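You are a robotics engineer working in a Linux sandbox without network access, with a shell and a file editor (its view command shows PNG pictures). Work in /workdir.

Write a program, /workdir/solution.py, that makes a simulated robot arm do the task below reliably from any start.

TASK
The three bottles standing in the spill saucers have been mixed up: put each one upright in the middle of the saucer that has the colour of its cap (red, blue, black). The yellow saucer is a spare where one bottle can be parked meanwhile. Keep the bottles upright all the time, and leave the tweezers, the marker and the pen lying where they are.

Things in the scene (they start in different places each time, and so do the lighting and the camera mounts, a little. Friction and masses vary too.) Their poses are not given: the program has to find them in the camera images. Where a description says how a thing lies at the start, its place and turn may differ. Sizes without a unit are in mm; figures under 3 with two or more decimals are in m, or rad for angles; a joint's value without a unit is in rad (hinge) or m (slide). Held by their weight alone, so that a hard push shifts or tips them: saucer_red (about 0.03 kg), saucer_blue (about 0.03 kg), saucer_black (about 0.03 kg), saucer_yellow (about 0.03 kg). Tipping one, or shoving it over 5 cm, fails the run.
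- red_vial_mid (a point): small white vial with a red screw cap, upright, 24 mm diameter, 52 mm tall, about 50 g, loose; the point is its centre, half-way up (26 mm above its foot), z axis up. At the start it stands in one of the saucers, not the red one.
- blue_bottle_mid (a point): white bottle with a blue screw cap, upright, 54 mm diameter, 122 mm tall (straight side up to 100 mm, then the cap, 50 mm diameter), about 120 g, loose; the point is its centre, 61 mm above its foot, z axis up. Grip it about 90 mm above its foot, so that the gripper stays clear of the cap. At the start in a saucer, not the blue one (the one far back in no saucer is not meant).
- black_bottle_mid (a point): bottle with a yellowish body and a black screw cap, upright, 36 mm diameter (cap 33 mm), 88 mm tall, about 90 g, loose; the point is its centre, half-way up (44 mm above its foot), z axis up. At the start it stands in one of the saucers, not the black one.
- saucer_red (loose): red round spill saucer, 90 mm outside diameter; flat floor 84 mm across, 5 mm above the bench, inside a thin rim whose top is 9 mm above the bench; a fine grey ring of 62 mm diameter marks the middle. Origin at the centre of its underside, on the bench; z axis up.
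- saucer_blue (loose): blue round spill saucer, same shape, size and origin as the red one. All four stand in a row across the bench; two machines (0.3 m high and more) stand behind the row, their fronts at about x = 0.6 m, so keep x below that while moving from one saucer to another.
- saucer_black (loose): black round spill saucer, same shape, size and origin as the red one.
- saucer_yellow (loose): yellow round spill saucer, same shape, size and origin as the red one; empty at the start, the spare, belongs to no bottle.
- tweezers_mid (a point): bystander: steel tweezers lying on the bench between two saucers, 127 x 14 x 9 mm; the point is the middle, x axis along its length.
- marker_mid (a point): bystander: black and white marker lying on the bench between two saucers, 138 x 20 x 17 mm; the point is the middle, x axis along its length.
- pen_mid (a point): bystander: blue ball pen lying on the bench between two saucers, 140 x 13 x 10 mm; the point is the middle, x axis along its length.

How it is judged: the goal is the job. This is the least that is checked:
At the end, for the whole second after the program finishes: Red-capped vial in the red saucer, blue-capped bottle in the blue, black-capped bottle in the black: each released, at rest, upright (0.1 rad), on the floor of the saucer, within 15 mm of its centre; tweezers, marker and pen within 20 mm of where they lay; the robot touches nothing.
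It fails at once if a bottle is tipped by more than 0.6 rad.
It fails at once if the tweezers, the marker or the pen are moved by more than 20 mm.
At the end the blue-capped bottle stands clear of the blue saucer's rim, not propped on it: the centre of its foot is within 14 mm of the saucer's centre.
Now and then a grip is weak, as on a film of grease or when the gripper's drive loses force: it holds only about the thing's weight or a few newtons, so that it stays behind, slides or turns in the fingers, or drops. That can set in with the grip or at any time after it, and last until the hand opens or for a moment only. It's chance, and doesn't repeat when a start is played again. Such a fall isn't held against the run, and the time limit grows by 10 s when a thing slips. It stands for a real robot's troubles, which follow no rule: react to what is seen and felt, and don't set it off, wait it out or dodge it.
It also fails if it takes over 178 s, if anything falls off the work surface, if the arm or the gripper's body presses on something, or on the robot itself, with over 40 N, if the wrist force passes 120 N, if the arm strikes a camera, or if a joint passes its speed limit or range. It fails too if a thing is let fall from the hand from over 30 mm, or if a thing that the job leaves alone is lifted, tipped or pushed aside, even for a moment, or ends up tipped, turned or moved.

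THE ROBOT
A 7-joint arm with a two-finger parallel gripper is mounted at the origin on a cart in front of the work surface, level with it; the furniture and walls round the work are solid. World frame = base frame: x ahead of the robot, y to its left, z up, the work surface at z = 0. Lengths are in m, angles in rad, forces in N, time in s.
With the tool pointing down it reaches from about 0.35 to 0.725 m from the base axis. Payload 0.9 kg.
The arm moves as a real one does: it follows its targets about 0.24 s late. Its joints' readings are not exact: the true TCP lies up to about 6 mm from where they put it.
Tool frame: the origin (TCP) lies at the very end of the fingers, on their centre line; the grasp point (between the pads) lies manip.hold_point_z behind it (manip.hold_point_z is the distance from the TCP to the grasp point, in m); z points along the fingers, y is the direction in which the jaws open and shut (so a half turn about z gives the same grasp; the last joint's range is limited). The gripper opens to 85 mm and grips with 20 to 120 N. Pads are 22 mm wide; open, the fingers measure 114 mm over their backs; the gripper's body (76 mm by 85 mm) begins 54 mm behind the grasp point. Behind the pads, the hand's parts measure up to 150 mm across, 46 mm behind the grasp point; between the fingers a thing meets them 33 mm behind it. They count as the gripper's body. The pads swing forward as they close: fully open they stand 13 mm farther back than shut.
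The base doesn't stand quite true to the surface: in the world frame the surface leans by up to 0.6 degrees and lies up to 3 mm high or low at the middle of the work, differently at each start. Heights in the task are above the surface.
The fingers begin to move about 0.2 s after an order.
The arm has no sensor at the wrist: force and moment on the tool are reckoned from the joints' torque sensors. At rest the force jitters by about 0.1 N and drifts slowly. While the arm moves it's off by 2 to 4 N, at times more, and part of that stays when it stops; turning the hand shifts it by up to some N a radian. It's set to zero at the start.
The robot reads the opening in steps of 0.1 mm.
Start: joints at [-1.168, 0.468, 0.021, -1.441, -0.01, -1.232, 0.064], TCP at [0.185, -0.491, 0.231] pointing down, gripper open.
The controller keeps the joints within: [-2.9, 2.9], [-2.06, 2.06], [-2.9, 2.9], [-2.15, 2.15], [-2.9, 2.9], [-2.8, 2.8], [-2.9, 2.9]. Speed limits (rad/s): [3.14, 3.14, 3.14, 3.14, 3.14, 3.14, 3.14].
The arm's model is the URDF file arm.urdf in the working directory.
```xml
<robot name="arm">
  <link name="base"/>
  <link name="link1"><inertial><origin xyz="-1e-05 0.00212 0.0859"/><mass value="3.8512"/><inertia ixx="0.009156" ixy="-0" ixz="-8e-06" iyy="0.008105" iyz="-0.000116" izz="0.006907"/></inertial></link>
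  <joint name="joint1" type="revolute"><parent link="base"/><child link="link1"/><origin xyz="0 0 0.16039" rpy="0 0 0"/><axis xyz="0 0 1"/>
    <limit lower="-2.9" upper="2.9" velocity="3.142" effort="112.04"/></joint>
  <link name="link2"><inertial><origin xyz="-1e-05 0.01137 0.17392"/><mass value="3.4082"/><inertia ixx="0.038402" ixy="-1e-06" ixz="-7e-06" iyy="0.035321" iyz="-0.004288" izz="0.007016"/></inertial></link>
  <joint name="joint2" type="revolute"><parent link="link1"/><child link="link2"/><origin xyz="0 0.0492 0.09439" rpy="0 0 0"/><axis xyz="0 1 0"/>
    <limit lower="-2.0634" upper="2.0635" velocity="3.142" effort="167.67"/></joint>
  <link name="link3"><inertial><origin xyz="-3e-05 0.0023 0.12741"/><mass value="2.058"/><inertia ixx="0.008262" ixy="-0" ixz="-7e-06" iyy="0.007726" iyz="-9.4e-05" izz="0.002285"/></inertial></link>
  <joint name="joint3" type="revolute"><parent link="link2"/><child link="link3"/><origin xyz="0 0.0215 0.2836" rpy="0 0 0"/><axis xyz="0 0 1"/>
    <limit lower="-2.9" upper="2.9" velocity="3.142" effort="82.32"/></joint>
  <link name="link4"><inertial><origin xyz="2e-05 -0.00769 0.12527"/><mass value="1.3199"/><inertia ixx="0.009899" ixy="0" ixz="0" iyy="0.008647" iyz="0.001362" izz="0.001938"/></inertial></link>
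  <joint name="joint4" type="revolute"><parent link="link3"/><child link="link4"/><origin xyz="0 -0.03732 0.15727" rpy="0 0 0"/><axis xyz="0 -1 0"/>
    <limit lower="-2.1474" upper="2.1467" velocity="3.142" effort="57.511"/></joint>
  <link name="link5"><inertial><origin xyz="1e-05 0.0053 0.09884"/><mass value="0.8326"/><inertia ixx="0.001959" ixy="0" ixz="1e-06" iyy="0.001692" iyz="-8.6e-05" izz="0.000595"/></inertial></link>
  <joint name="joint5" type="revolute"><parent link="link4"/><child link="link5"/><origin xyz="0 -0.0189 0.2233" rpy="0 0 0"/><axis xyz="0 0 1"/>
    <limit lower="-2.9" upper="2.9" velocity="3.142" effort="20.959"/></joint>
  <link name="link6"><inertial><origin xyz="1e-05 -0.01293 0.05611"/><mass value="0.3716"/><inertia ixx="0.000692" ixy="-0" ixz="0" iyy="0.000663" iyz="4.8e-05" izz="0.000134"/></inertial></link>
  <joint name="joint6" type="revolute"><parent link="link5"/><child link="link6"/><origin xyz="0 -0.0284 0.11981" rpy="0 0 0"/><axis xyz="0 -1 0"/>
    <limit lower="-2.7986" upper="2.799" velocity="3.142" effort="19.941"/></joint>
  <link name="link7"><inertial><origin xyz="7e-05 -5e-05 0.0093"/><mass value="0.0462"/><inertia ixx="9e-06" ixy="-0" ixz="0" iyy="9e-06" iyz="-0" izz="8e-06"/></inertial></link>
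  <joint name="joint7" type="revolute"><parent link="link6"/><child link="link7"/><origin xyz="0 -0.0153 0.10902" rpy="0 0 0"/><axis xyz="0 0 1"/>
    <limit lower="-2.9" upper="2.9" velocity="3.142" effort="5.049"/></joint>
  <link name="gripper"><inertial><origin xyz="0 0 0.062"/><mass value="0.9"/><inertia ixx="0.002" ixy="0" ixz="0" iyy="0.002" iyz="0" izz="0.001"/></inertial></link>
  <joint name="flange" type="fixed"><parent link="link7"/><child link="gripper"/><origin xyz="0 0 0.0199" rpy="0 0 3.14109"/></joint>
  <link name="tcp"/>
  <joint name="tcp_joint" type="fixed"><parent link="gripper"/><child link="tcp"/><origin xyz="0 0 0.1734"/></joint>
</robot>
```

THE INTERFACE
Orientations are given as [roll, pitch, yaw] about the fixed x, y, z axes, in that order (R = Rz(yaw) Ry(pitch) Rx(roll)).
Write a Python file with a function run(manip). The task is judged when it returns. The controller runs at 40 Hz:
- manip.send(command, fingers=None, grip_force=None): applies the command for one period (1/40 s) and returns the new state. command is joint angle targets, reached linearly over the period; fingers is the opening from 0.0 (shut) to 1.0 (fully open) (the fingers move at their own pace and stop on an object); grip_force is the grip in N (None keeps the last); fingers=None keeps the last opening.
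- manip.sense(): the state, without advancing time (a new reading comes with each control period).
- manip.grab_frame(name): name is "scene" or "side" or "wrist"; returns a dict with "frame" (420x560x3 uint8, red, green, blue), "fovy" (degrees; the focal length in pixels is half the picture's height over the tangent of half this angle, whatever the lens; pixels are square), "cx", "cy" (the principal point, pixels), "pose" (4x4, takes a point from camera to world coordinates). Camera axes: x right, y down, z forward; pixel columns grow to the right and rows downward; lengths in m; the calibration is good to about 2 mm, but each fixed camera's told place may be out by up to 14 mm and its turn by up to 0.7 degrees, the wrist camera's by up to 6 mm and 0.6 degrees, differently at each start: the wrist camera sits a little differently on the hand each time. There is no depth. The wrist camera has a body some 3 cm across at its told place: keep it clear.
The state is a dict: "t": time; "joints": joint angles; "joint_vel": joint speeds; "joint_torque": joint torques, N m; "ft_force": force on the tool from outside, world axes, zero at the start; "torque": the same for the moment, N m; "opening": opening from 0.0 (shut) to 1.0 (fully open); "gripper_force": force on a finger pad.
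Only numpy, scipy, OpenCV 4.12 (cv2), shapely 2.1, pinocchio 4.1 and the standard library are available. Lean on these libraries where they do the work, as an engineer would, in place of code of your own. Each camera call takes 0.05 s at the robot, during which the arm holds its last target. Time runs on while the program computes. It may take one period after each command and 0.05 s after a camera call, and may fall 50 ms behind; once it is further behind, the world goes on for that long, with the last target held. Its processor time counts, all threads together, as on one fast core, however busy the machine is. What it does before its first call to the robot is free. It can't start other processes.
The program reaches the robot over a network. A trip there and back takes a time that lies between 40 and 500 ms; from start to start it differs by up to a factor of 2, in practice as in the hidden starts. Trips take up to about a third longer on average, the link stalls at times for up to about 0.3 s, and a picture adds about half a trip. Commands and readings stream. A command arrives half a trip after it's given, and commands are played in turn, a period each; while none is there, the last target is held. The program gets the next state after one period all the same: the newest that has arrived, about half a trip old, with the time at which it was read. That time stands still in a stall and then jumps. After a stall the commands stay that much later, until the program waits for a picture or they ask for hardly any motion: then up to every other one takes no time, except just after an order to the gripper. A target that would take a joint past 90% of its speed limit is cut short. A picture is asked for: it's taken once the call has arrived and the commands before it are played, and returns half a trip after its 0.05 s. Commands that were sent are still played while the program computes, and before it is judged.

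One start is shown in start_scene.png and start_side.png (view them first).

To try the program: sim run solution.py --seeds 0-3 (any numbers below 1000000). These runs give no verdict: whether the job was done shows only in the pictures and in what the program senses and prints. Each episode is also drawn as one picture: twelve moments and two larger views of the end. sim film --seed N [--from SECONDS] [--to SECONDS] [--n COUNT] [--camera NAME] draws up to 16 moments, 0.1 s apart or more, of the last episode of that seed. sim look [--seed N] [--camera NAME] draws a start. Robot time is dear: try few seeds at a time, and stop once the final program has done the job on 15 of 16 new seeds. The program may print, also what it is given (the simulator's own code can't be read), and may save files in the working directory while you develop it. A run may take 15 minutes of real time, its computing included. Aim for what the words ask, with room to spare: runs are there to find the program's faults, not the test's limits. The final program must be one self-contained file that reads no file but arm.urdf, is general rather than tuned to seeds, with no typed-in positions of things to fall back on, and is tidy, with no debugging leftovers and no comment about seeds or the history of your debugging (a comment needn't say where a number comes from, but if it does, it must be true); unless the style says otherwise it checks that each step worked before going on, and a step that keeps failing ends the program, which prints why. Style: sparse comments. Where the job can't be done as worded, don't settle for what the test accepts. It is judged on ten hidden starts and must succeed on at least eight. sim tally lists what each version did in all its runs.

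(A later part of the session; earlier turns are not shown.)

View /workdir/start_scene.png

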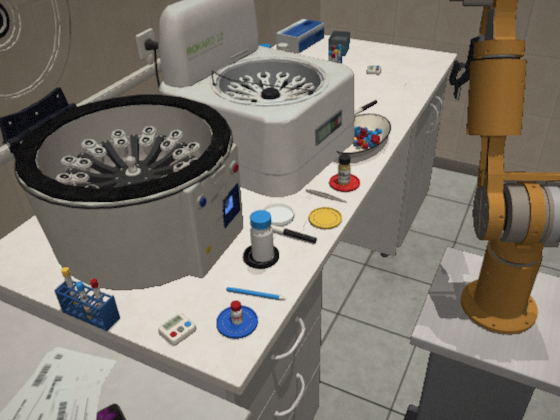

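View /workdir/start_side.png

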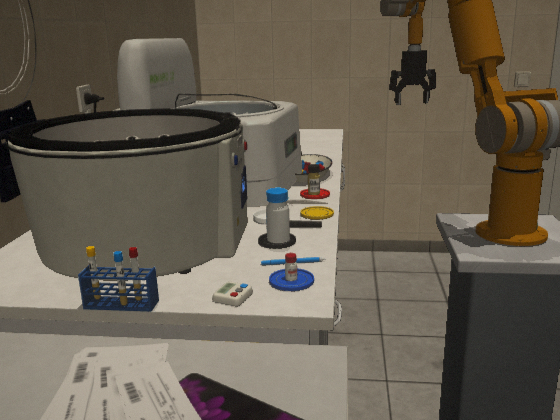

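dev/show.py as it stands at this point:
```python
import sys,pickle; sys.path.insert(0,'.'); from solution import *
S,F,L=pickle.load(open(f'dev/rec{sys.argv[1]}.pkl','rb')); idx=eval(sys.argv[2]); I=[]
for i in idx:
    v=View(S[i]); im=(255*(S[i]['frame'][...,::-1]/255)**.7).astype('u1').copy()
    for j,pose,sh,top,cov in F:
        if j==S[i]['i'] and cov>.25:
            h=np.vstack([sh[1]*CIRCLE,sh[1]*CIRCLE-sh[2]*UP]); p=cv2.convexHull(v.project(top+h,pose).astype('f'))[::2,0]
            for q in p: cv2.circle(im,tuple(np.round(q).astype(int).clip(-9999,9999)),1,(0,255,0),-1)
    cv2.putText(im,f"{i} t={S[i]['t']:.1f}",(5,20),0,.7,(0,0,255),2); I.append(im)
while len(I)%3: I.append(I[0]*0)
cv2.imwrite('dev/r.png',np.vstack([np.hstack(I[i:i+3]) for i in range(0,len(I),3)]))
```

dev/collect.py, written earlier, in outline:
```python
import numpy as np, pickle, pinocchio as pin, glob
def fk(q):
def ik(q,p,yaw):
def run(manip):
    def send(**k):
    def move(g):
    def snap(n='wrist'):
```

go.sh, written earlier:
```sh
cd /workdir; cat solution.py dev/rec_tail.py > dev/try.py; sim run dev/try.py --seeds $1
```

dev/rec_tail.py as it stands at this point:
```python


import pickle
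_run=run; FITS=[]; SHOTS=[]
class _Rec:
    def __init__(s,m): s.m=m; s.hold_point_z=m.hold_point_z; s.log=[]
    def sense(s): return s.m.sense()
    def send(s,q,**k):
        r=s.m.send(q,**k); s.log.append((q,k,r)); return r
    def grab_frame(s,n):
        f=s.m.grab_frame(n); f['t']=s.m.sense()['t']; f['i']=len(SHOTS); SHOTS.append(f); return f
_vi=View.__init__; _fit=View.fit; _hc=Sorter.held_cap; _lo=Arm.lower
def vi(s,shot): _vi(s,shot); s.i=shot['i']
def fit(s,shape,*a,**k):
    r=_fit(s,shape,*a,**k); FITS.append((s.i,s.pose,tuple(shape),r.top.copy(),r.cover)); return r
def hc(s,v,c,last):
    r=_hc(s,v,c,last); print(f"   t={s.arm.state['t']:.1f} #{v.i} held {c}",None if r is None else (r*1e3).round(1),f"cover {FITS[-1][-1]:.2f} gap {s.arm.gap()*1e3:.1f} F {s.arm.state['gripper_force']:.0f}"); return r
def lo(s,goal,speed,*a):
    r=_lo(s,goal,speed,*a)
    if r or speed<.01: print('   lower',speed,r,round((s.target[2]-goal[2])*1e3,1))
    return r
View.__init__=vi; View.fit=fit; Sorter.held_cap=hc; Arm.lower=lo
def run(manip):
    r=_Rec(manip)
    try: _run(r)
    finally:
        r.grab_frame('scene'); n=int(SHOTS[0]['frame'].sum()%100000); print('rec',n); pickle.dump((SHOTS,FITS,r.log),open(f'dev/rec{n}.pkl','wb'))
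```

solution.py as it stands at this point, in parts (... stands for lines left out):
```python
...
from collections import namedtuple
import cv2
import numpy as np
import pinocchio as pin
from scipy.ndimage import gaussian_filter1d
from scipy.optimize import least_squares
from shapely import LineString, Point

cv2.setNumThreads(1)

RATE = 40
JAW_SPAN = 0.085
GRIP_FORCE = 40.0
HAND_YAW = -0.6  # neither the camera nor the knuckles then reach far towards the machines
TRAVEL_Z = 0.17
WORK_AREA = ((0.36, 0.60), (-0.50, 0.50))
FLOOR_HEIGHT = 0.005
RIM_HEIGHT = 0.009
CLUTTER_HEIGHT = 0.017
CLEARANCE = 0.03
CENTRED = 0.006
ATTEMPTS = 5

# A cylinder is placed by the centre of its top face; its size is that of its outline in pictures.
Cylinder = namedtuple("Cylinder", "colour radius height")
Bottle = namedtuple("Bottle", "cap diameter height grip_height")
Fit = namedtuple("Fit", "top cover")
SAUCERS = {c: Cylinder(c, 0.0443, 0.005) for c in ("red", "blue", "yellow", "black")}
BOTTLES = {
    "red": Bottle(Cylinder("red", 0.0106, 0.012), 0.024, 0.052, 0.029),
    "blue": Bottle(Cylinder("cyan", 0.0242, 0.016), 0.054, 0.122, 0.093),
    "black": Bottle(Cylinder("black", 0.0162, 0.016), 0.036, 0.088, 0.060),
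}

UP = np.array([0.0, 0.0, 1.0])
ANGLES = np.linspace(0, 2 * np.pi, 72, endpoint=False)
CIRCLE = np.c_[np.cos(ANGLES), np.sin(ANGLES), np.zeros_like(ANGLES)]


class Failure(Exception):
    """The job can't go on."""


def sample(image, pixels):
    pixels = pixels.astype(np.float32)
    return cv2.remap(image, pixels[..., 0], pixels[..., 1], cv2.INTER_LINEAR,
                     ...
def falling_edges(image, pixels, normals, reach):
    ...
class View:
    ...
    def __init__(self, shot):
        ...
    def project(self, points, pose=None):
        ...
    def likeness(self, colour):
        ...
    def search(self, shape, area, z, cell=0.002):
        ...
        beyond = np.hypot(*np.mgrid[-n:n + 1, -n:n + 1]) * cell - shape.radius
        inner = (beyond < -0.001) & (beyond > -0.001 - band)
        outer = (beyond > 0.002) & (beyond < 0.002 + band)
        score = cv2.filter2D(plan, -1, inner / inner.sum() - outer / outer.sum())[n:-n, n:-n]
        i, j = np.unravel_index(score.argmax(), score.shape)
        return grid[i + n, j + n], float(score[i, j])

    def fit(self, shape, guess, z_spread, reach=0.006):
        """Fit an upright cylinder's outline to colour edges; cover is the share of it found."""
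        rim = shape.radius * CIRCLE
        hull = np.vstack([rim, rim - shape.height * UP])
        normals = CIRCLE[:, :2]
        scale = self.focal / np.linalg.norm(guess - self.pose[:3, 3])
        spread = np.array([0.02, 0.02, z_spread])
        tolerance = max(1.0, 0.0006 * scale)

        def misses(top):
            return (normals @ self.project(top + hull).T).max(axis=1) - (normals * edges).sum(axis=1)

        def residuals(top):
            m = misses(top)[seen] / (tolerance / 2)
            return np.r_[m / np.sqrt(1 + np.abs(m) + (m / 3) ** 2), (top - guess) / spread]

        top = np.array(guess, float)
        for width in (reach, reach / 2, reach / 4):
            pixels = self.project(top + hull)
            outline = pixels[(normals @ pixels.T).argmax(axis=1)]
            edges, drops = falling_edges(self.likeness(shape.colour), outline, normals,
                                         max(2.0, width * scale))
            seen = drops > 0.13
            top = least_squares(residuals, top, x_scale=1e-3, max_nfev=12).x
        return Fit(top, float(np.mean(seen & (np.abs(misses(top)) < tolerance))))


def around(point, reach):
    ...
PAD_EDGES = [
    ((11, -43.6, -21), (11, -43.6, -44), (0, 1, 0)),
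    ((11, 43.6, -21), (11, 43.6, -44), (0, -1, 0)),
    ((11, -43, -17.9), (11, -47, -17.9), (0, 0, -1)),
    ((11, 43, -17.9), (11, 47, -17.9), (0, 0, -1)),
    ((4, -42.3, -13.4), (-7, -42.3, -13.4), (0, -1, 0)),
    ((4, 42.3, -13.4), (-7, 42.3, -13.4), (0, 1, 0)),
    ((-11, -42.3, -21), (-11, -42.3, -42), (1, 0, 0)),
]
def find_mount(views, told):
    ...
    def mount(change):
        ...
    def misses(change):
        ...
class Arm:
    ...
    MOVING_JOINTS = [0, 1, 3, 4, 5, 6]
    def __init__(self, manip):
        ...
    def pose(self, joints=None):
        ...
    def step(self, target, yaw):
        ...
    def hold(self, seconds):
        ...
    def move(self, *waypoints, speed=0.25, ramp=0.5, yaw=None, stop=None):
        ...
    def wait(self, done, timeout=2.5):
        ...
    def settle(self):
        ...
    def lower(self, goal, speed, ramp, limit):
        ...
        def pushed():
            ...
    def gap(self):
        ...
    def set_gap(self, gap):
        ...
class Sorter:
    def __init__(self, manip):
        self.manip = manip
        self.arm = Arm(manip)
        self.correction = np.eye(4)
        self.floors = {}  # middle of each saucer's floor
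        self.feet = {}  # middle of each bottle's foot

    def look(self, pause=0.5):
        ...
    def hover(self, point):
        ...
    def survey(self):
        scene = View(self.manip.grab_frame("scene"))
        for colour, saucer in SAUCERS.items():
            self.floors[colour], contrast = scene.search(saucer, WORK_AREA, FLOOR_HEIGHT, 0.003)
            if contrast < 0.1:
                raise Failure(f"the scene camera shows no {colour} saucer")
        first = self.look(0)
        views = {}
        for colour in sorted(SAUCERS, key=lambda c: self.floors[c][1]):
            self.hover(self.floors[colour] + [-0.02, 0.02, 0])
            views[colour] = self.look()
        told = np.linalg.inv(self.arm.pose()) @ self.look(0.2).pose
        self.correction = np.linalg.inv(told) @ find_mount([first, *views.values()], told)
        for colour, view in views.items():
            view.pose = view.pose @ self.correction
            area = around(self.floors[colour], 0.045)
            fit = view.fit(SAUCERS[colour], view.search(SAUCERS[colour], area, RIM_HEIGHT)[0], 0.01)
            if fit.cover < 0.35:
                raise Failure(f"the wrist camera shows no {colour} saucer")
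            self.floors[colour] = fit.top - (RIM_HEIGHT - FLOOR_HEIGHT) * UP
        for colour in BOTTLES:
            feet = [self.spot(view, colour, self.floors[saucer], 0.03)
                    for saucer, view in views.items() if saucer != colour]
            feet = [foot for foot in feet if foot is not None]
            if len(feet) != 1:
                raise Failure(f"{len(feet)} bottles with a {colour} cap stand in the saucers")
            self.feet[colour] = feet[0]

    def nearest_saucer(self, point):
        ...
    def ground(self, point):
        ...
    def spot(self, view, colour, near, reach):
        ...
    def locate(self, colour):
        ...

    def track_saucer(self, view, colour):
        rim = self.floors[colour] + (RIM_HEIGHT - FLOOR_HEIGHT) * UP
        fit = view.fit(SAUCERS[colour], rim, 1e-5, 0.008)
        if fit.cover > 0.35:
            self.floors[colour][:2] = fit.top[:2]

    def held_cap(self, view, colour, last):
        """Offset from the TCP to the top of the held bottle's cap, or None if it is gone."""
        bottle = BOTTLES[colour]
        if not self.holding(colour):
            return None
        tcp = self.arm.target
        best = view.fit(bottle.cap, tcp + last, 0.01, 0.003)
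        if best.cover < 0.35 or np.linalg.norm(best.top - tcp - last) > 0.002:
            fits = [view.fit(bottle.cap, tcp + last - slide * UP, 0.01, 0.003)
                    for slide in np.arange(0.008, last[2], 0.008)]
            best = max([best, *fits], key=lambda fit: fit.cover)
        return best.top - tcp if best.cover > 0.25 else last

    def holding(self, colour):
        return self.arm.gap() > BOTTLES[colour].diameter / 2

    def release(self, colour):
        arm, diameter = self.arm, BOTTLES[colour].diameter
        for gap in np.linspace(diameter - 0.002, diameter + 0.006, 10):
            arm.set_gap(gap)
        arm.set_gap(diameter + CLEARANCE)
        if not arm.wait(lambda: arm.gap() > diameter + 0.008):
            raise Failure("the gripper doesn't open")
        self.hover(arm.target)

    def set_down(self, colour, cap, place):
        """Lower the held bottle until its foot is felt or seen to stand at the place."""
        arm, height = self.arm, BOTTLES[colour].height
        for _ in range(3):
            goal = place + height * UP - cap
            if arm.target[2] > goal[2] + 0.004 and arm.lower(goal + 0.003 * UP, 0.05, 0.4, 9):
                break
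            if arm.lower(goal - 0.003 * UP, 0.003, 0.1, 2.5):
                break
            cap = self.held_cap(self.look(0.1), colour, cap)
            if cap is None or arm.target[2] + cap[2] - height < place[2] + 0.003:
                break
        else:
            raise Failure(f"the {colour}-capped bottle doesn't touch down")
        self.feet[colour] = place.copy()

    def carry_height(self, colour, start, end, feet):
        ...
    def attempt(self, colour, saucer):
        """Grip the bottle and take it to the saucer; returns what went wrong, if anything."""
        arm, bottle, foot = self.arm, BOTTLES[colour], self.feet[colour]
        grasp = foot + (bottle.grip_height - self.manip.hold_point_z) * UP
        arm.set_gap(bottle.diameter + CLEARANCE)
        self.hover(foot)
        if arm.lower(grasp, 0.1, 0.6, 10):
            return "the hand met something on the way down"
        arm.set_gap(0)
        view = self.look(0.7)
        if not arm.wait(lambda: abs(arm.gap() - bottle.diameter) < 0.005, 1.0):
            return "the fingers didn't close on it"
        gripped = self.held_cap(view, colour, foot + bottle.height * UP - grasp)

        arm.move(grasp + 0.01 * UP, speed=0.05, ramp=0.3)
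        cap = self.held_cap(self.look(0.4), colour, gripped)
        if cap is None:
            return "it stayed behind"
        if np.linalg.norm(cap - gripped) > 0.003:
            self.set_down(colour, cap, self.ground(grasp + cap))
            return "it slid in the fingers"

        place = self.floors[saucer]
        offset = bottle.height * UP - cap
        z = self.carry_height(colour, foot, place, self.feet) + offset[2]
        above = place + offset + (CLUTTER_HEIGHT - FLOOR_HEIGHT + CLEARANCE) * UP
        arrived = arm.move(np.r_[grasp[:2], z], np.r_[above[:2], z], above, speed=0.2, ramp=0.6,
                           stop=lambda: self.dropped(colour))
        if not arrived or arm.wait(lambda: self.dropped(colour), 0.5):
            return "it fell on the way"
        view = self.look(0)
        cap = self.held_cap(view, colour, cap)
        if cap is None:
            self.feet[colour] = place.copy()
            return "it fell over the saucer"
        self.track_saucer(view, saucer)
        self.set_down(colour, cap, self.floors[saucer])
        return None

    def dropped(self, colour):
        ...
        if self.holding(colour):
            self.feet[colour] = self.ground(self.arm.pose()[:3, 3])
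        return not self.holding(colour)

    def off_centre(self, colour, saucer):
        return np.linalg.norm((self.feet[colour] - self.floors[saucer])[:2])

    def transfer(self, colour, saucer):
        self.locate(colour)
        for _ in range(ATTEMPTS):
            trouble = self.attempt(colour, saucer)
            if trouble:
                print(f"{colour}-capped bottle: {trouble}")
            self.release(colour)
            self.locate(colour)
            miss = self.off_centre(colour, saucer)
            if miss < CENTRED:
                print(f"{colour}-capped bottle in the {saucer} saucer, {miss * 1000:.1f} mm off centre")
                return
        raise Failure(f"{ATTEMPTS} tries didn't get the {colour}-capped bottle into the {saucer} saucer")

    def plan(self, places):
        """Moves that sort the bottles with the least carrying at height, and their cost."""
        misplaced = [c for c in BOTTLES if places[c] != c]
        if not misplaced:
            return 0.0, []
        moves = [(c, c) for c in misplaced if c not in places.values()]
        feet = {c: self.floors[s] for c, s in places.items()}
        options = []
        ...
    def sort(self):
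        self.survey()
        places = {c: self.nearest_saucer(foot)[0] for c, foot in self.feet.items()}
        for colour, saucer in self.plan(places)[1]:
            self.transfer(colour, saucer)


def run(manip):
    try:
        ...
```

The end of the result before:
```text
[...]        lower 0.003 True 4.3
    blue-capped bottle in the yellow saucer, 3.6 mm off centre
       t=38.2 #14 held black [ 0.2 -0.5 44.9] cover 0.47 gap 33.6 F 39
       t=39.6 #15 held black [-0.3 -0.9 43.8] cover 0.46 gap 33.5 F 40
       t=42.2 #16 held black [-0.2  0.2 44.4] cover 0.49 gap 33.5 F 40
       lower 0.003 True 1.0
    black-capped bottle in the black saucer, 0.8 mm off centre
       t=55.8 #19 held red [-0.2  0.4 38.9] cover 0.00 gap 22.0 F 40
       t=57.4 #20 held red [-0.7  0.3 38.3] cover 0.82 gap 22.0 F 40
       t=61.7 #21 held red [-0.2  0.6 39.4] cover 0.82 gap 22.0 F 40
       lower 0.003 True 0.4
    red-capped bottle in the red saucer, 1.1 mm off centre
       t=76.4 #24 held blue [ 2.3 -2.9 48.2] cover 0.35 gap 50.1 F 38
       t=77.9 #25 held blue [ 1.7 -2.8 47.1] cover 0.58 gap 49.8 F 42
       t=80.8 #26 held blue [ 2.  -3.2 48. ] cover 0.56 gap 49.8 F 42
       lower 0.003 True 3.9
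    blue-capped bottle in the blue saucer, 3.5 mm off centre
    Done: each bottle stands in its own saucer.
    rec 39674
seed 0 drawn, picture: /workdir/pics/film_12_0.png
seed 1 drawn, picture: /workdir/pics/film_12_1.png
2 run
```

```bash
cd /workdir; python3 dev/show.py 10901 "[7,8,10,12,14,16,17,21,22]"; cp dev/r.png dev/r0.png; python3 dev/show.py 39674 "[7,8,10,12,17,27]"
```

View /workdir/dev/r0.png

View /workdir/dev/r.png

View /workdir/pics/film_12_0.png

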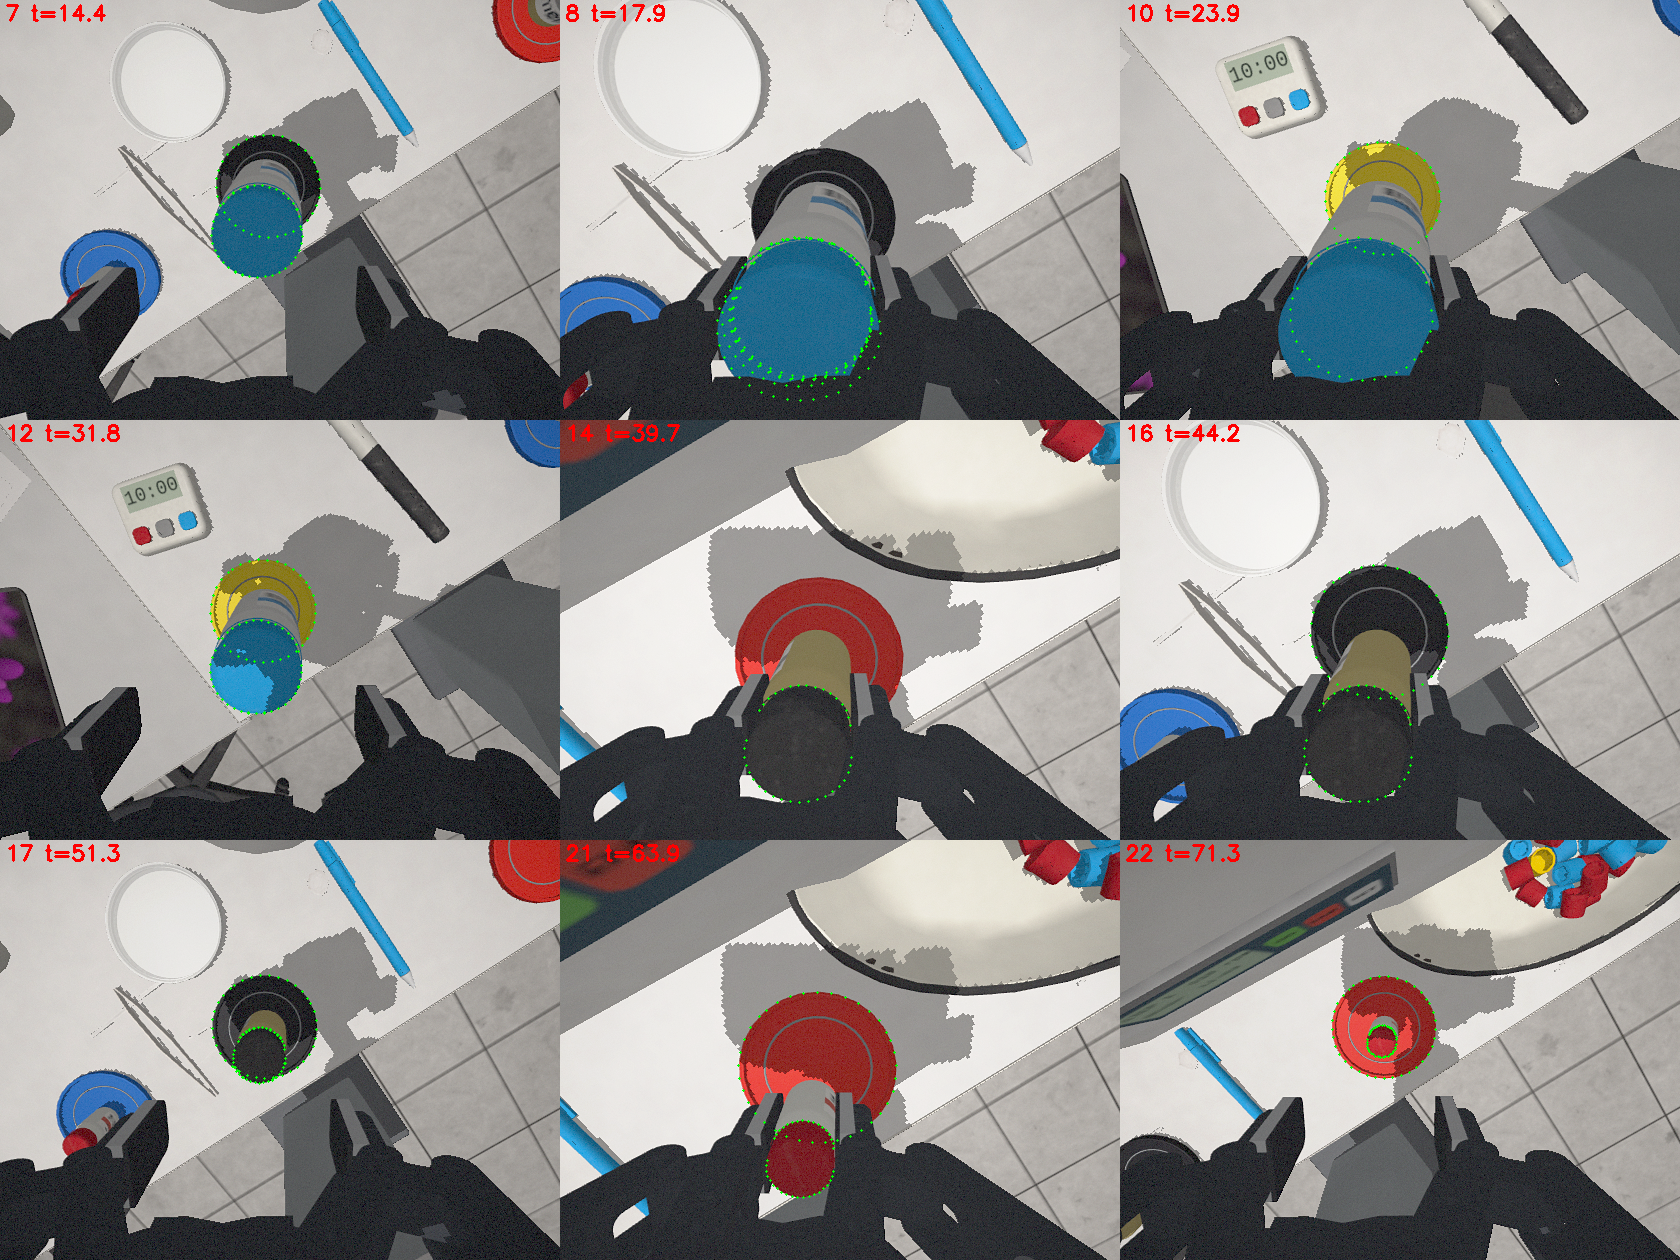

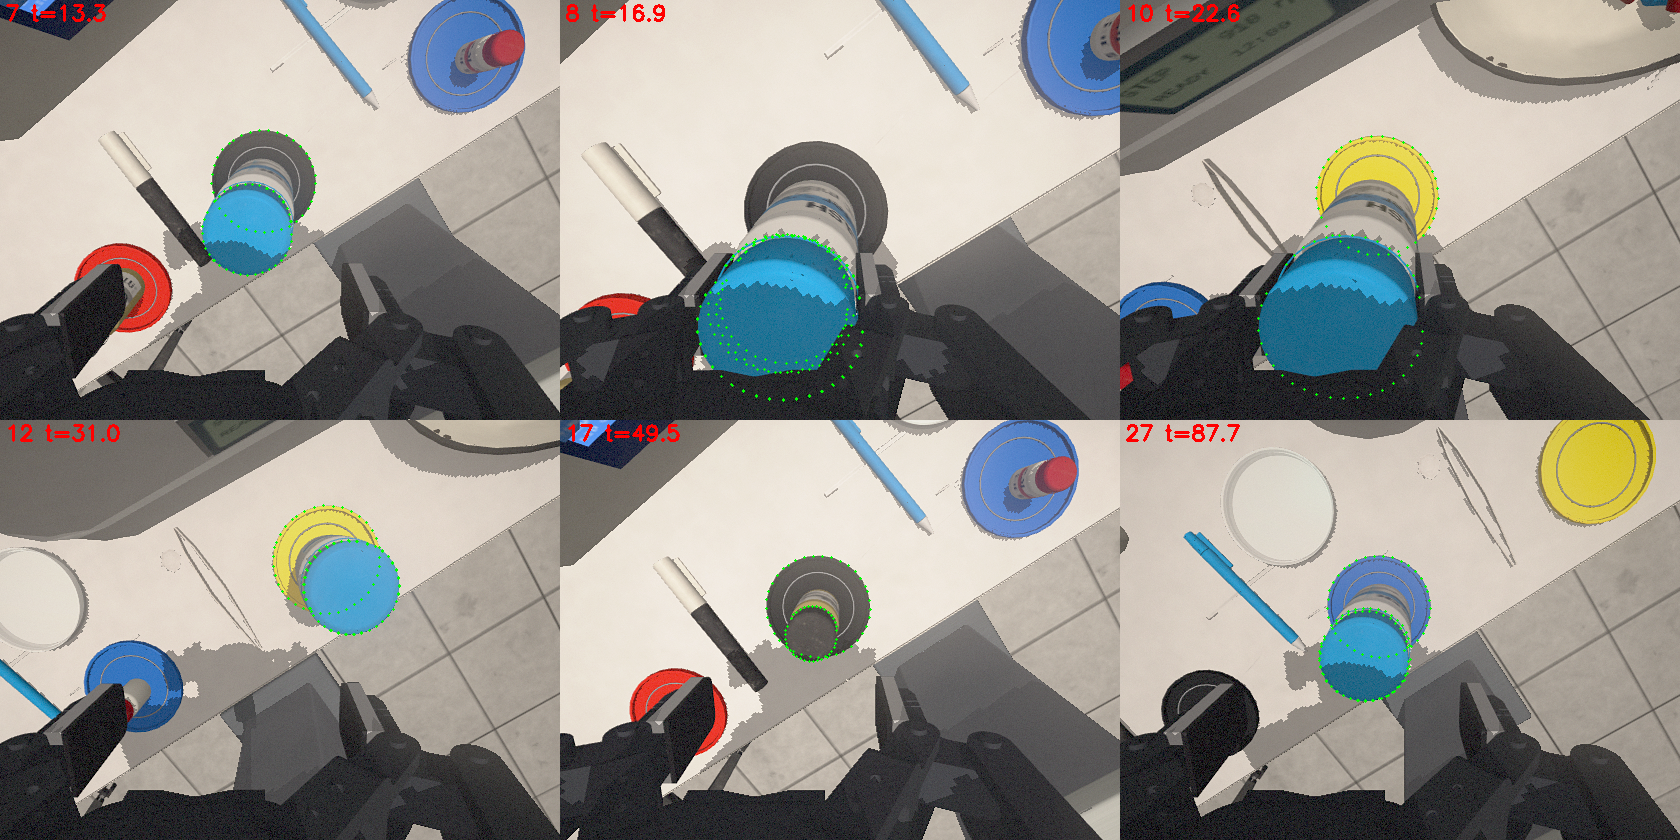

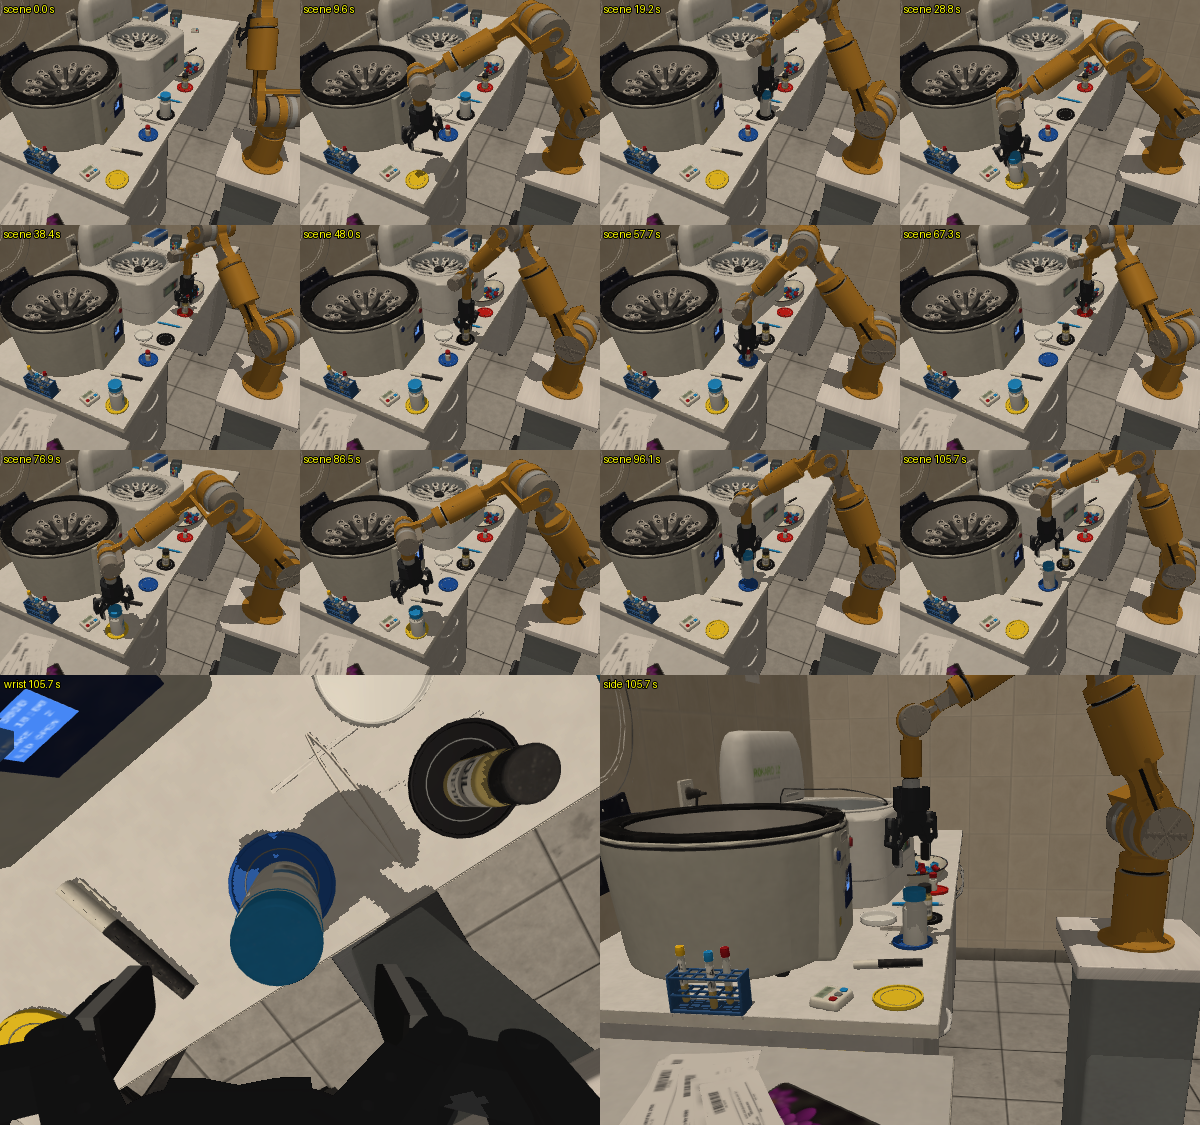

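```bash
cd /workdir; python3 - <<'E'
s=open('solution.py').read()
s=s.replace("def fit(self, shape, guess, z_spread, reach=0.006):","def fit(self, shape, guess, z_spread, reach=0.006, normals=ALL_ROUND):").replace("        normals = CIRCLE[:, :2]\n","")
s=s.replace("np.zeros_like(ANGLES)]\n","np.zeros_like(ANGLES)]\nALL_ROUND = CIRCLE[:, :2]\nCLEAR_OF_HAND = ALL_ROUND[ANGLES > np.radians(150)]  # outline directions of a held cap\n")
open('solution.py','w').write(s)
E
cat > dev/t4.py <<'E'
import sys,pickle; sys.path.insert(0,'.');sys.path.insert(0,'dev'); from solution import *
from collect import fk
np.set_printoptions(precision=1,suppress=True,linewidth=220)
for n in (10901,39674):
    S,F,L=pickle.load(open(f'dev/rec{n}.pkl','rb')); P={f[0]:f[1] for f in F}
    told=np.linalg.inv(fk(L[-1][0]))@S[-2]['pose']
    for c,i0,ids,opts in [('blue',7,(8,9,10),[(24.2,16),(24.2,20),(24.4,22),(24.6,21),(24.4,24)]),('black',13,(14,15,16),[(16.2,16),(16.2,15),(16.2,17)]),('red',18,(19,20,21),[(10.6,12),(10.5,11),(10.5,13)])]:
        top0=[f[3] for f in F if f[0]==i0 and f[2][1]<.03][-1]
        for r,h in opts:
            cy=BOTTLES[c].cap._replace(radius=r/1e3,height=h/1e3); v=View(S[i0]); v.pose=P[i0]; f0=v.fit(cy,top0,1e-5,.004); top=f0.top
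            e=top-(S[ids[0]]['pose']@np.linalg.inv(told))[:3,3]; out=[]
            for i in ids:
                v=View(S[i]); v.pose=P[i]; tcp=(S[i]['pose']@np.linalg.inv(told))[:3,3]; f=v.fit(cy,tcp+e,.01,.003,CLEAR_OF_HAND); out+=[(f.top-tcp-e)*1e3,round(f.cover,2)]
            print(n,c,r,h,e*1e3,round(f0.cover,2),*out)
    t=np.array([l[2]['t'] for l in L]); fz=np.array([l[2]['ft_force'] for l in L])
    from scipy.signal import find_peaks
    print([(round(float(t[i]),1),fz[i].round().tolist()) for i in find_peaks(np.linalg.norm(fz,axis=1),height=9,distance=40)[0]])
E
python3 dev/t4.py
```

```text
10901 blue 24.2 16 [ 0.4  0.2 47.8] 0.97 [ 2.1 -1.6 -2.2] 0.71 [ 2.1 -1.5 -2.6] 0.68 [ 2.2 -2.8 -0.1] 0.83
10901 blue 24.2 20 [ 0.3  0.3 47.8] 0.81 [ 1.2 -1.1 -1.7] 0.76 [ 1.1 -1.  -2. ] 0.73 [ 0.9 -0.6 -2.8] 0.8
10901 blue 24.4 22 [ 0.6  0.  47.8] 0.68 [-0.1  0.6 -3.6] 0.8 [-0.2  0.7 -4.1] 0.8 [-0.3  0.7 -4.2] 0.83
10901 blue 24.6 21 [ 0.7 -0.2 47.8] 0.71 [-0.3  0.7 -4. ] 0.83 [-0.4  0.9 -4.6] 0.8 [-0.5  1.  -4.7] 0.83
10901 blue 24.4 24 [ 0.6  0.  47.8] 0.74 [-0.8  1.3 -4.3] 0.83 [-0.8  1.2 -4.2] 0.83 [-0.8  1.2 -4.5] 0.83
10901 black 16.2 16 [ 0.5  0.2 46.9] 0.9 [ 1.4 -1.3  0.6] 0.63 [ 1.5 -1.3  0.7] 0.61 [ 1.5 -1.4  0.8] 0.61
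10901 black 16.2 15 [ 0.6  0.1 46.9] 0.9 [ 1.9 -1.8  1.4] 0.59 [ 2.  -1.9  1.5] 0.61 [ 1.9 -1.9  1.5] 0.59
10901 black 16.2 17 [ 0.4  0.2 46.9] 0.92 [ 0.7 -0.5 -0.8] 0.68 [ 0.7 -0.5 -1. ] 0.71 [ 0.8 -0.6 -0.6] 0.71
10901 red 10.6 12 [ 0.6 -0.  42. ] 1.0 [ 0.5 -0.2 -1. ] 0.95 [ 0.5 -0.2 -1. ] 0.95 [ 0.5 -0.3 -1. ] 0.98
10901 red 10.5 11 [ 0.6 -0.1 42. ] 1.0 [ 1.3 -1.1  0.3] 0.98 [ 1.4 -1.1  0.4] 1.0 [ 1.4 -1.1  0.4] 1.0
10901 red 10.5 13 [ 0.5  0.1 42. ] 1.0 [ 0.4 -0.2 -0.7] 0.95 [ 0.4 -0.1 -0.8] 0.95 [ 0.5 -0.2 -0.6] 0.95
[(18.1, [-7.0, 3.0, 22.0]), (39.9, [-2.0, 0.0, 11.0]), (49.1, [-6.0, 2.0, 10.0]), (57.2, [-6.0, 0.0, 10.0]), (79.4, [-8.0, 0.0, 19.0]), (90.9, [-8.0, 1.0, 19.0])]
39674 blue 24.2 16 [-0.2  0.1 48.5] 0.69 [ 2.1 -2.5 -0. ] 0.93 [ 2.1 -2.7 -0.2] 0.9 [ 2.  -2.5 -0.7] 0.88
39674 blue 24.2 20 [-0.1 -0.1 48.5] 0.61 [ 0.9 -0.7 -1.6] 0.85 [ 0.9 -0.9 -1.8] 0.83 [ 0.8 -0.9 -1.9] 0.83
39674 blue 24.4 22 [ 0.  -0.3 48.5] 0.82 [-0.1  0.9 -3.4] 0.85 [-0.1  0.9 -3.8] 0.85 [-0.2  0.8 -3.6] 0.85
39674 blue 24.6 21 [ 0.1 -0.5 48.5] 0.78 [-0.2  0.9 -3.4] 0.88 [-0.2  0.8 -3.9] 0.9 [-0.3  0.7 -3.8] 0.85
39674 blue 24.4 24 [-0.1 -0.2 48.5] 0.86 [-0.8  1.3 -3.4] 0.78 [-0.6  1.6 -4.5] 0.88 [-0.6  1.5 -4.4] 0.85
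39674 black 16.2 16 [-0.2 -0.1 47.6] 0.99 [ 0.7 -1.2  0. ] 0.61 [ 0.9 -1.4  0.6] 0.63 [ 0.8 -1.3  0.4] 0.61
39674 black 16.2 15 [-0.1 -0.2 47.6] 0.99 [ 1.3 -1.9  1.3] 0.59 [ 1.3 -1.9  1.4] 0.59 [ 1.3 -1.9  1.3] 0.59
39674 black 16.2 17 [-0.2 -0.  47.6] 0.97 [ 0.3 -0.8 -0.4] 0.68 [ 0.2 -0.6 -0.8] 0.71 [ 0.2 -0.6 -1. ] 0.71
39674 red 10.6 12 [-0.   0.  42.7] 0.99 [-0.1  0.2 -2.2] 0.95 [-0.   0.2 -2.2] 0.95 [-0.1  0.1 -2.2] 0.95
39674 red 10.5 11 [ 0.1  0.  42.7] 1.0 [ 0.8 -1.  -0.5] 0.98 [ 0.8 -0.9 -0.8] 0.98 [ 0.7 -1.  -0.7] 0.95
39674 red 10.5 13 [-0.1  0.1 42.7] 0.99 [-0.2  0.3 -2. ] 0.95 [-0.2  0.3 -2.2] 0.95 [-0.2  0.2 -2. ] 0.95
[(17.5, [-2.0, 3.0, 24.0]), (26.3, [1.0, 6.0, 10.0]), (38.8, [-0.0, 2.0, 15.0]), (76.8, [1.0, 5.0, 21.0]), (84.8, [-3.0, 5.0, 14.0])]
```

```bash
cd /workdir; python3 - <<'E'
s=open('solution.py').read()
def rep(a,b):
    global s
    assert a in s,a
    s=s.replace(a,b)
def between(a,b,new):
    global s
    i=s.index(a); j=s.index(b,i); s=s[:i]+new+s[j:]
rep('0.0106, 0.012','0.0105, 0.012'); rep('0.0242, 0.016','0.0244, 0.022'); rep('0.0162, 0.016','0.0162, 0.017'); rep('GRIP_FORCE = 40.0','GRIP_FORCE = 32.0')
rep("CLEARANCE = 0.03\n","CLEARANCE = 0.035\nJAW_MARGIN = 0.03\n"); rep("diameter + CLEARANCE","diameter + JAW_MARGIN")
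rep("        self.correction = np.eye(4)\n","        self.correction = np.eye(4)  # from the wrist camera's told pose to its real one\n        self.mount = None\n        self.cap_bias = np.zeros(3)  # error of the in-hand cap fit, found at each grip\n")
rep("        self.correction = np.linalg.inv(told) @ find_mount([first, *views.values()], told)\n","        self.mount = find_mount([first, *views.values()], told)\n        self.correction = np.linalg.inv(told) @ self.mount\n")
between("    def held_cap","    def holding",'''    def held_cap(self, view, colour, last):
        """Offset from the TCP to the top of the held bottle's cap, or None if it is gone."""
        if not self.holding(colour):
            return None
        origin = (view.pose @ np.linalg.inv(self.mount))[:3, 3] + self.cap_bias
        best = Fit(origin + last, 0.3)
        for slide in np.arange(0, max(last[2], 0.01), 0.007):
            guess = origin + last - slide * UP
            fit = view.fit(BOTTLES[colour].cap, guess, 0.01, 0.003, CLEAR_OF_HAND)
            if fit.cover > best.cover:
                best = fit
            if fit.cover > 0.55 and np.linalg.norm(fit.top - guess) < 0.005:
                break
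        return best.top - origin

''')
between("        for _ in range(3):\n            goal","        else:\n            raise Failure(f\"the {colour}-capped bottle doesn't",'''        for _ in range(3):
            goal = place + height * UP - cap
            high = arm.target[2] > goal[2] + 0.004
            felt = high and arm.lower(goal + 0.0025 * UP, speed=0.05, ramp=0.4, limit=9)
            felt = felt or arm.lower(goal - 0.003 * UP, speed=0.003, ramp=0.1, limit=2.5)
            cap = self.held_cap(self.look(0.1), colour, cap)
            if cap is None or arm.target[2] + cap[2] - height - place[2] < (0.006 if felt else 0.002):
                break
''')
rep("arm.lower(grasp, 0.1, 0.6, 10)","arm.lower(grasp, speed=0.1, ramp=0.6, limit=10)")
between("        view = self.look(0.7)","        cap = self.held_cap(self.look(0.4)",'''        view = self.look(0.8)
        if not arm.wait(lambda: -0.008 < arm.gap() - bottle.diameter < 0.003, 1.0):
            return "the fingers didn't close on it"
        gripped = foot + bottle.height * UP - grasp
        self.cap_bias = np.zeros(3)
        cap = self.held_cap(view, colour, gripped)
        self.cap_bias = cap - gripped
        if np.linalg.norm(self.cap_bias) > 0.008:
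            return "it sits askew in the fingers"

        arm.move(grasp + 0.01 * UP, speed=0.05, ramp=0.3)
''')
between("    def transfer","    def plan",'''    def transfer(self, colour, saucer):
        """Look at the bottle, and move it until it is seen in the middle of the saucer."""
        self.locate(colour)
        attempts = 0
        while self.off_centre(colour, saucer) > CENTRED:
            if attempts == ATTEMPTS:
                raise Failure(f"the {colour}-capped bottle won't go into the {saucer} saucer")
            attempts += 1
            trouble = self.attempt(colour, saucer)
            if trouble:
                print(f"{colour}-capped bottle: {trouble}")
            self.release(colour)
            self.locate(colour)
        miss = self.off_centre(colour, saucer) * 1000
        print(f"{colour}-capped bottle in the {saucer} saucer, {miss:.1f} mm off centre")

''')
rep('''        for colour, saucer in self.plan(places)[1]:
            self.transfer(colour, saucer)
''','''        for colour, saucer in self.plan(places)[1]:
            self.transfer(colour, saucer)
        print("Final check:")
        for colour in sorted(BOTTLES, key=lambda c: abs(self.feet[c][1] - self.arm.target[1])):
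            self.transfer(colour, colour)
''')
open('solution.py','w').write(s)
t=open('dev/rec_tail.py').read()
t=t.replace("r=_hc(s,v,c,last); print(","r=_hc(s,v,c,last)\n    if r is None or np.linalg.norm(r-last)>(.0015 if s.cap_bias.any() else .0055) or FITS[-1][-1]<.55 or s.arm.state['gripper_force']<25: print(").replace(""":.0f}"); return r""",""":.0f}")\n    return r""")
t=t.replace("if r or speed<.01:","if (r and speed>.01) or (speed<.01 and abs(s.target[2]-goal[2]-.003)>.0018):")
open('dev/rec_tail.py','w').write(t)
E
bash dev/go.sh 2-7
```

```text
seed 2: stopped at 13.92 s: the program stopped with an error, or used up its computing time (13.92 s, 0.2 s of it while the program computed)
  peaks (forces smoothed over 0.04 s; joint_speed as a share of its limit): {'wrist_N': 0.89, 'joint_speed': 0.18}
  printed:
    Traceback (most recent call last):
      File "/workdir/dev/try.py", line 559, in run
        try: _run(r)
             ~~~~^^^
      File "/workdir/dev/try.py", line 529, in run
        Sorter(manip).sort()
        ~~~~~~~~~~~~~~~~~~^^
      File "/workdir/dev/try.py", line 521, in sort
        self.transfer(colour, saucer)
        ~~~~~~~~~~~~~^^^^^^^^^^^^^^^^
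      File "/workdir/dev/try.py", line 493, in transfer
        trouble = self.attempt(colour, saucer)
      File "/workdir/dev/try.py", line 438, in attempt
        if arm.lower(grasp, speed=0.1, ramp=0.6, limit=10):
           ~~~~~~~~~^^^^^^^^^^^^^^^^^^^^^^^^^^^^^^^^^^^^^^
    TypeError: lo() got an unexpected keyword argument 'ramp'
    rec 61692
seed 3: stopped at 12.54 s: the program stopped with an error, or used up its computing time (12.54 s, 0.24 s of it while the program computed)
  peaks (forces smoothed over 0.04 s; joint_speed as a share of its limit): {'wrist_N': 0.88, 'joint_speed': 0.23}
  printed:
    Traceback (most recent call last):
      File "/workdir/dev/try.py", line 559, in run
        try: _run(r)
             ~~~~^^^
      File "/workdir/dev/try.py", line 529, in run
        Sorter(manip).sort()
        ~~~~~~~~~~~~~~~~~~^^
      File "/workdir/dev/try.py", line 521, in sort
        self.transfer(colour, saucer)
        ~~~~~~~~~~~~~^^^^^^^^^^^^^^^^
      File "/workdir/dev/try.py", line 493, in transfer
        trouble = self.attempt(colour, saucer)
      File "/workdir/dev/try.py", line 438, in attempt
        if arm.lower(grasp, speed=0.1, ramp=0.6, limit=10):
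           ~~~~~~~~~^^^^^^^^^^^^^^^^^^^^^^^^^^^^^^^^^^^^^^
    TypeError: lo() got an unexpected keyword argument 'ramp'
    rec 28061
seed 4: stopped at 14.77 s: the program stopped with an error, or used up its computing time (14.77 s, 0.19 s of it while the program computed)
  peaks (forces smoothed over 0.04 s; joint_speed as a share of its limit): {'wrist_N': 0.86, 'joint_speed': 0.2}
  printed:
    Traceback (most recent call last):
      File "/workdir/dev/try.py", line 559, in run
        try: _run(r)
             ~~~~^^^
      File "/workdir/dev/try.py", line 529, in run
        Sorter(manip).sort()
        ~~~~~~~~~~~~~~~~~~^^
      File "/workdir/dev/try.py", line 521, in sort
        self.transfer(colour, saucer)
        ~~~~~~~~~~~~~^^^^^^^^^^^^^^^^
      File "/workdir/dev/try.py", line 493, in transfer
        trouble = self.attempt(colour, saucer)
      File "/workdir/dev/try.py", line 438, in attempt
        if arm.lower(grasp, speed=0.1, ramp=0.6, limit=10):
           ~~~~~~~~~^^^^^^^^^^^^^^^^^^^^^^^^^^^^^^^^^^^^^^
    TypeError: lo() got an unexpected keyword argument 'ramp'
    rec 91606
seed 5: stopped at 14.01 s: the program stopped with an error, or used up its computing time (14.01 s, 0.2 s of it while the program computed)
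  peaks (forces smoothed over 0.04 s; joint_speed as a share of its limit): {'wrist_N': 0.9, 'joint_speed': 0.17}
  printed:
    Traceback (most recent call last):
      File "/workdir/dev/try.py", line 559, in run
        try: _run(r)
             ~~~~^^^
      File "/workdir/dev/try.py", line 529, in run
        Sorter(manip).sort()
        ~~~~~~~~~~~~~~~~~~^^
      File "/workdir/dev/try.py", line 521, in sort
        self.transfer(colour, saucer)
        ~~~~~~~~~~~~~^^^^^^^^^^^^^^^^
      File "/workdir/dev/try.py", line 493, in transfer
        trouble = self.attempt(colour, saucer)
      File "/workdir/dev/try.py", line 438, in attempt
        if arm.lower(grasp, speed=0.1, ramp=0.6, limit=10):
           ~~~~~~~~~^^^^^^^^^^^^^^^^^^^^^^^^^^^^^^^^^^^^^^
    TypeError: lo() got an unexpected keyword argument 'ramp'
    rec 66764
seed 6: stopped at 14.27 s: the program stopped with an error, or used up its computing time (14.27 s, 0.21 s of it while the program computed)
  peaks (forces smoothed over 0.04 s; joint_speed as a share of its limit): {'wrist_N': 0.93, 'joint_speed': 0.18}
  printed:
    Traceback (most recent call last):
      File "/workdir/dev/try.py", line 559, in run
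        try: _run(r)
             ~~~~^^^
      File "/workdir/dev/try.py", line 529, in run
        Sorter(manip).sort()
        ~~~~~~~~~~~~~~~~~~^^
      File "/workdir/dev/try.py", line 521, in sort
        self.transfer(colour, saucer)
        ~~~~~~~~~~~~~^^^^^^^^^^^^^^^^
      File "/workdir/dev/try.py", line 493, in transfer
        trouble = self.attempt(colour, saucer)
      File "/workdir/dev/try.py", line 438, in attempt
        if arm.lower(grasp, speed=0.1, ramp=0.6, limit=10):
           ~~~~~~~~~^^^^^^^^^^^^^^^^^^^^^^^^^^^^^^^^^^^^^^
    TypeError: lo() got an unexpected keyword argument 'ramp'
    rec 38482
seed 7: stopped at 14.52 s: the program stopped with an error, or used up its computing time (14.52 s, 0.17 s of it while the program computed)
  peaks (forces smoothed over 0.04 s; joint_speed as a share of its limit): {'wrist_N': 1.1, 'joint_speed': 0.2}
  printed:
    Traceback (most recent call last):
      File "/workdir/dev/try.py", line 559, in run
        try: _run(r)
             ~~~~^^^
      File "/workdir/dev/try.py", line 529, in run
        Sorter(manip).sort()
        ~~~~~~~~~~~~~~~~~~^^
      File "/workdir/dev/try.py", line 521, in sort
        self.transfer(colour, saucer)
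        ~~~~~~~~~~~~~^^^^^^^^^^^^^^^^
      File "/workdir/dev/try.py", line 493, in transfer
        trouble = self.attempt(colour, saucer)
      File "/workdir/dev/try.py", line 438, in attempt
        if arm.lower(grasp, speed=0.1, ramp=0.6, limit=10):
           ~~~~~~~~~^^^^^^^^^^^^^^^^^^^^^^^^^^^^^^^^^^^^^^
    TypeError: lo() got an unexpected keyword argument 'ramp'
    rec 55087
seed 2 drawn, picture: /workdir/pics/film_18_2.png
seed 3 drawn, picture: /workdir/pics/film_18_3.png
seed 4 drawn, picture: /workdir/pics/film_18_4.png
seed 5 drawn, picture: /workdir/pics/film_18_5.png
seed 6 drawn, picture: /workdir/pics/film_18_6.png
seed 7 drawn, picture: /workdir/pics/film_18_7.png
6 run
```

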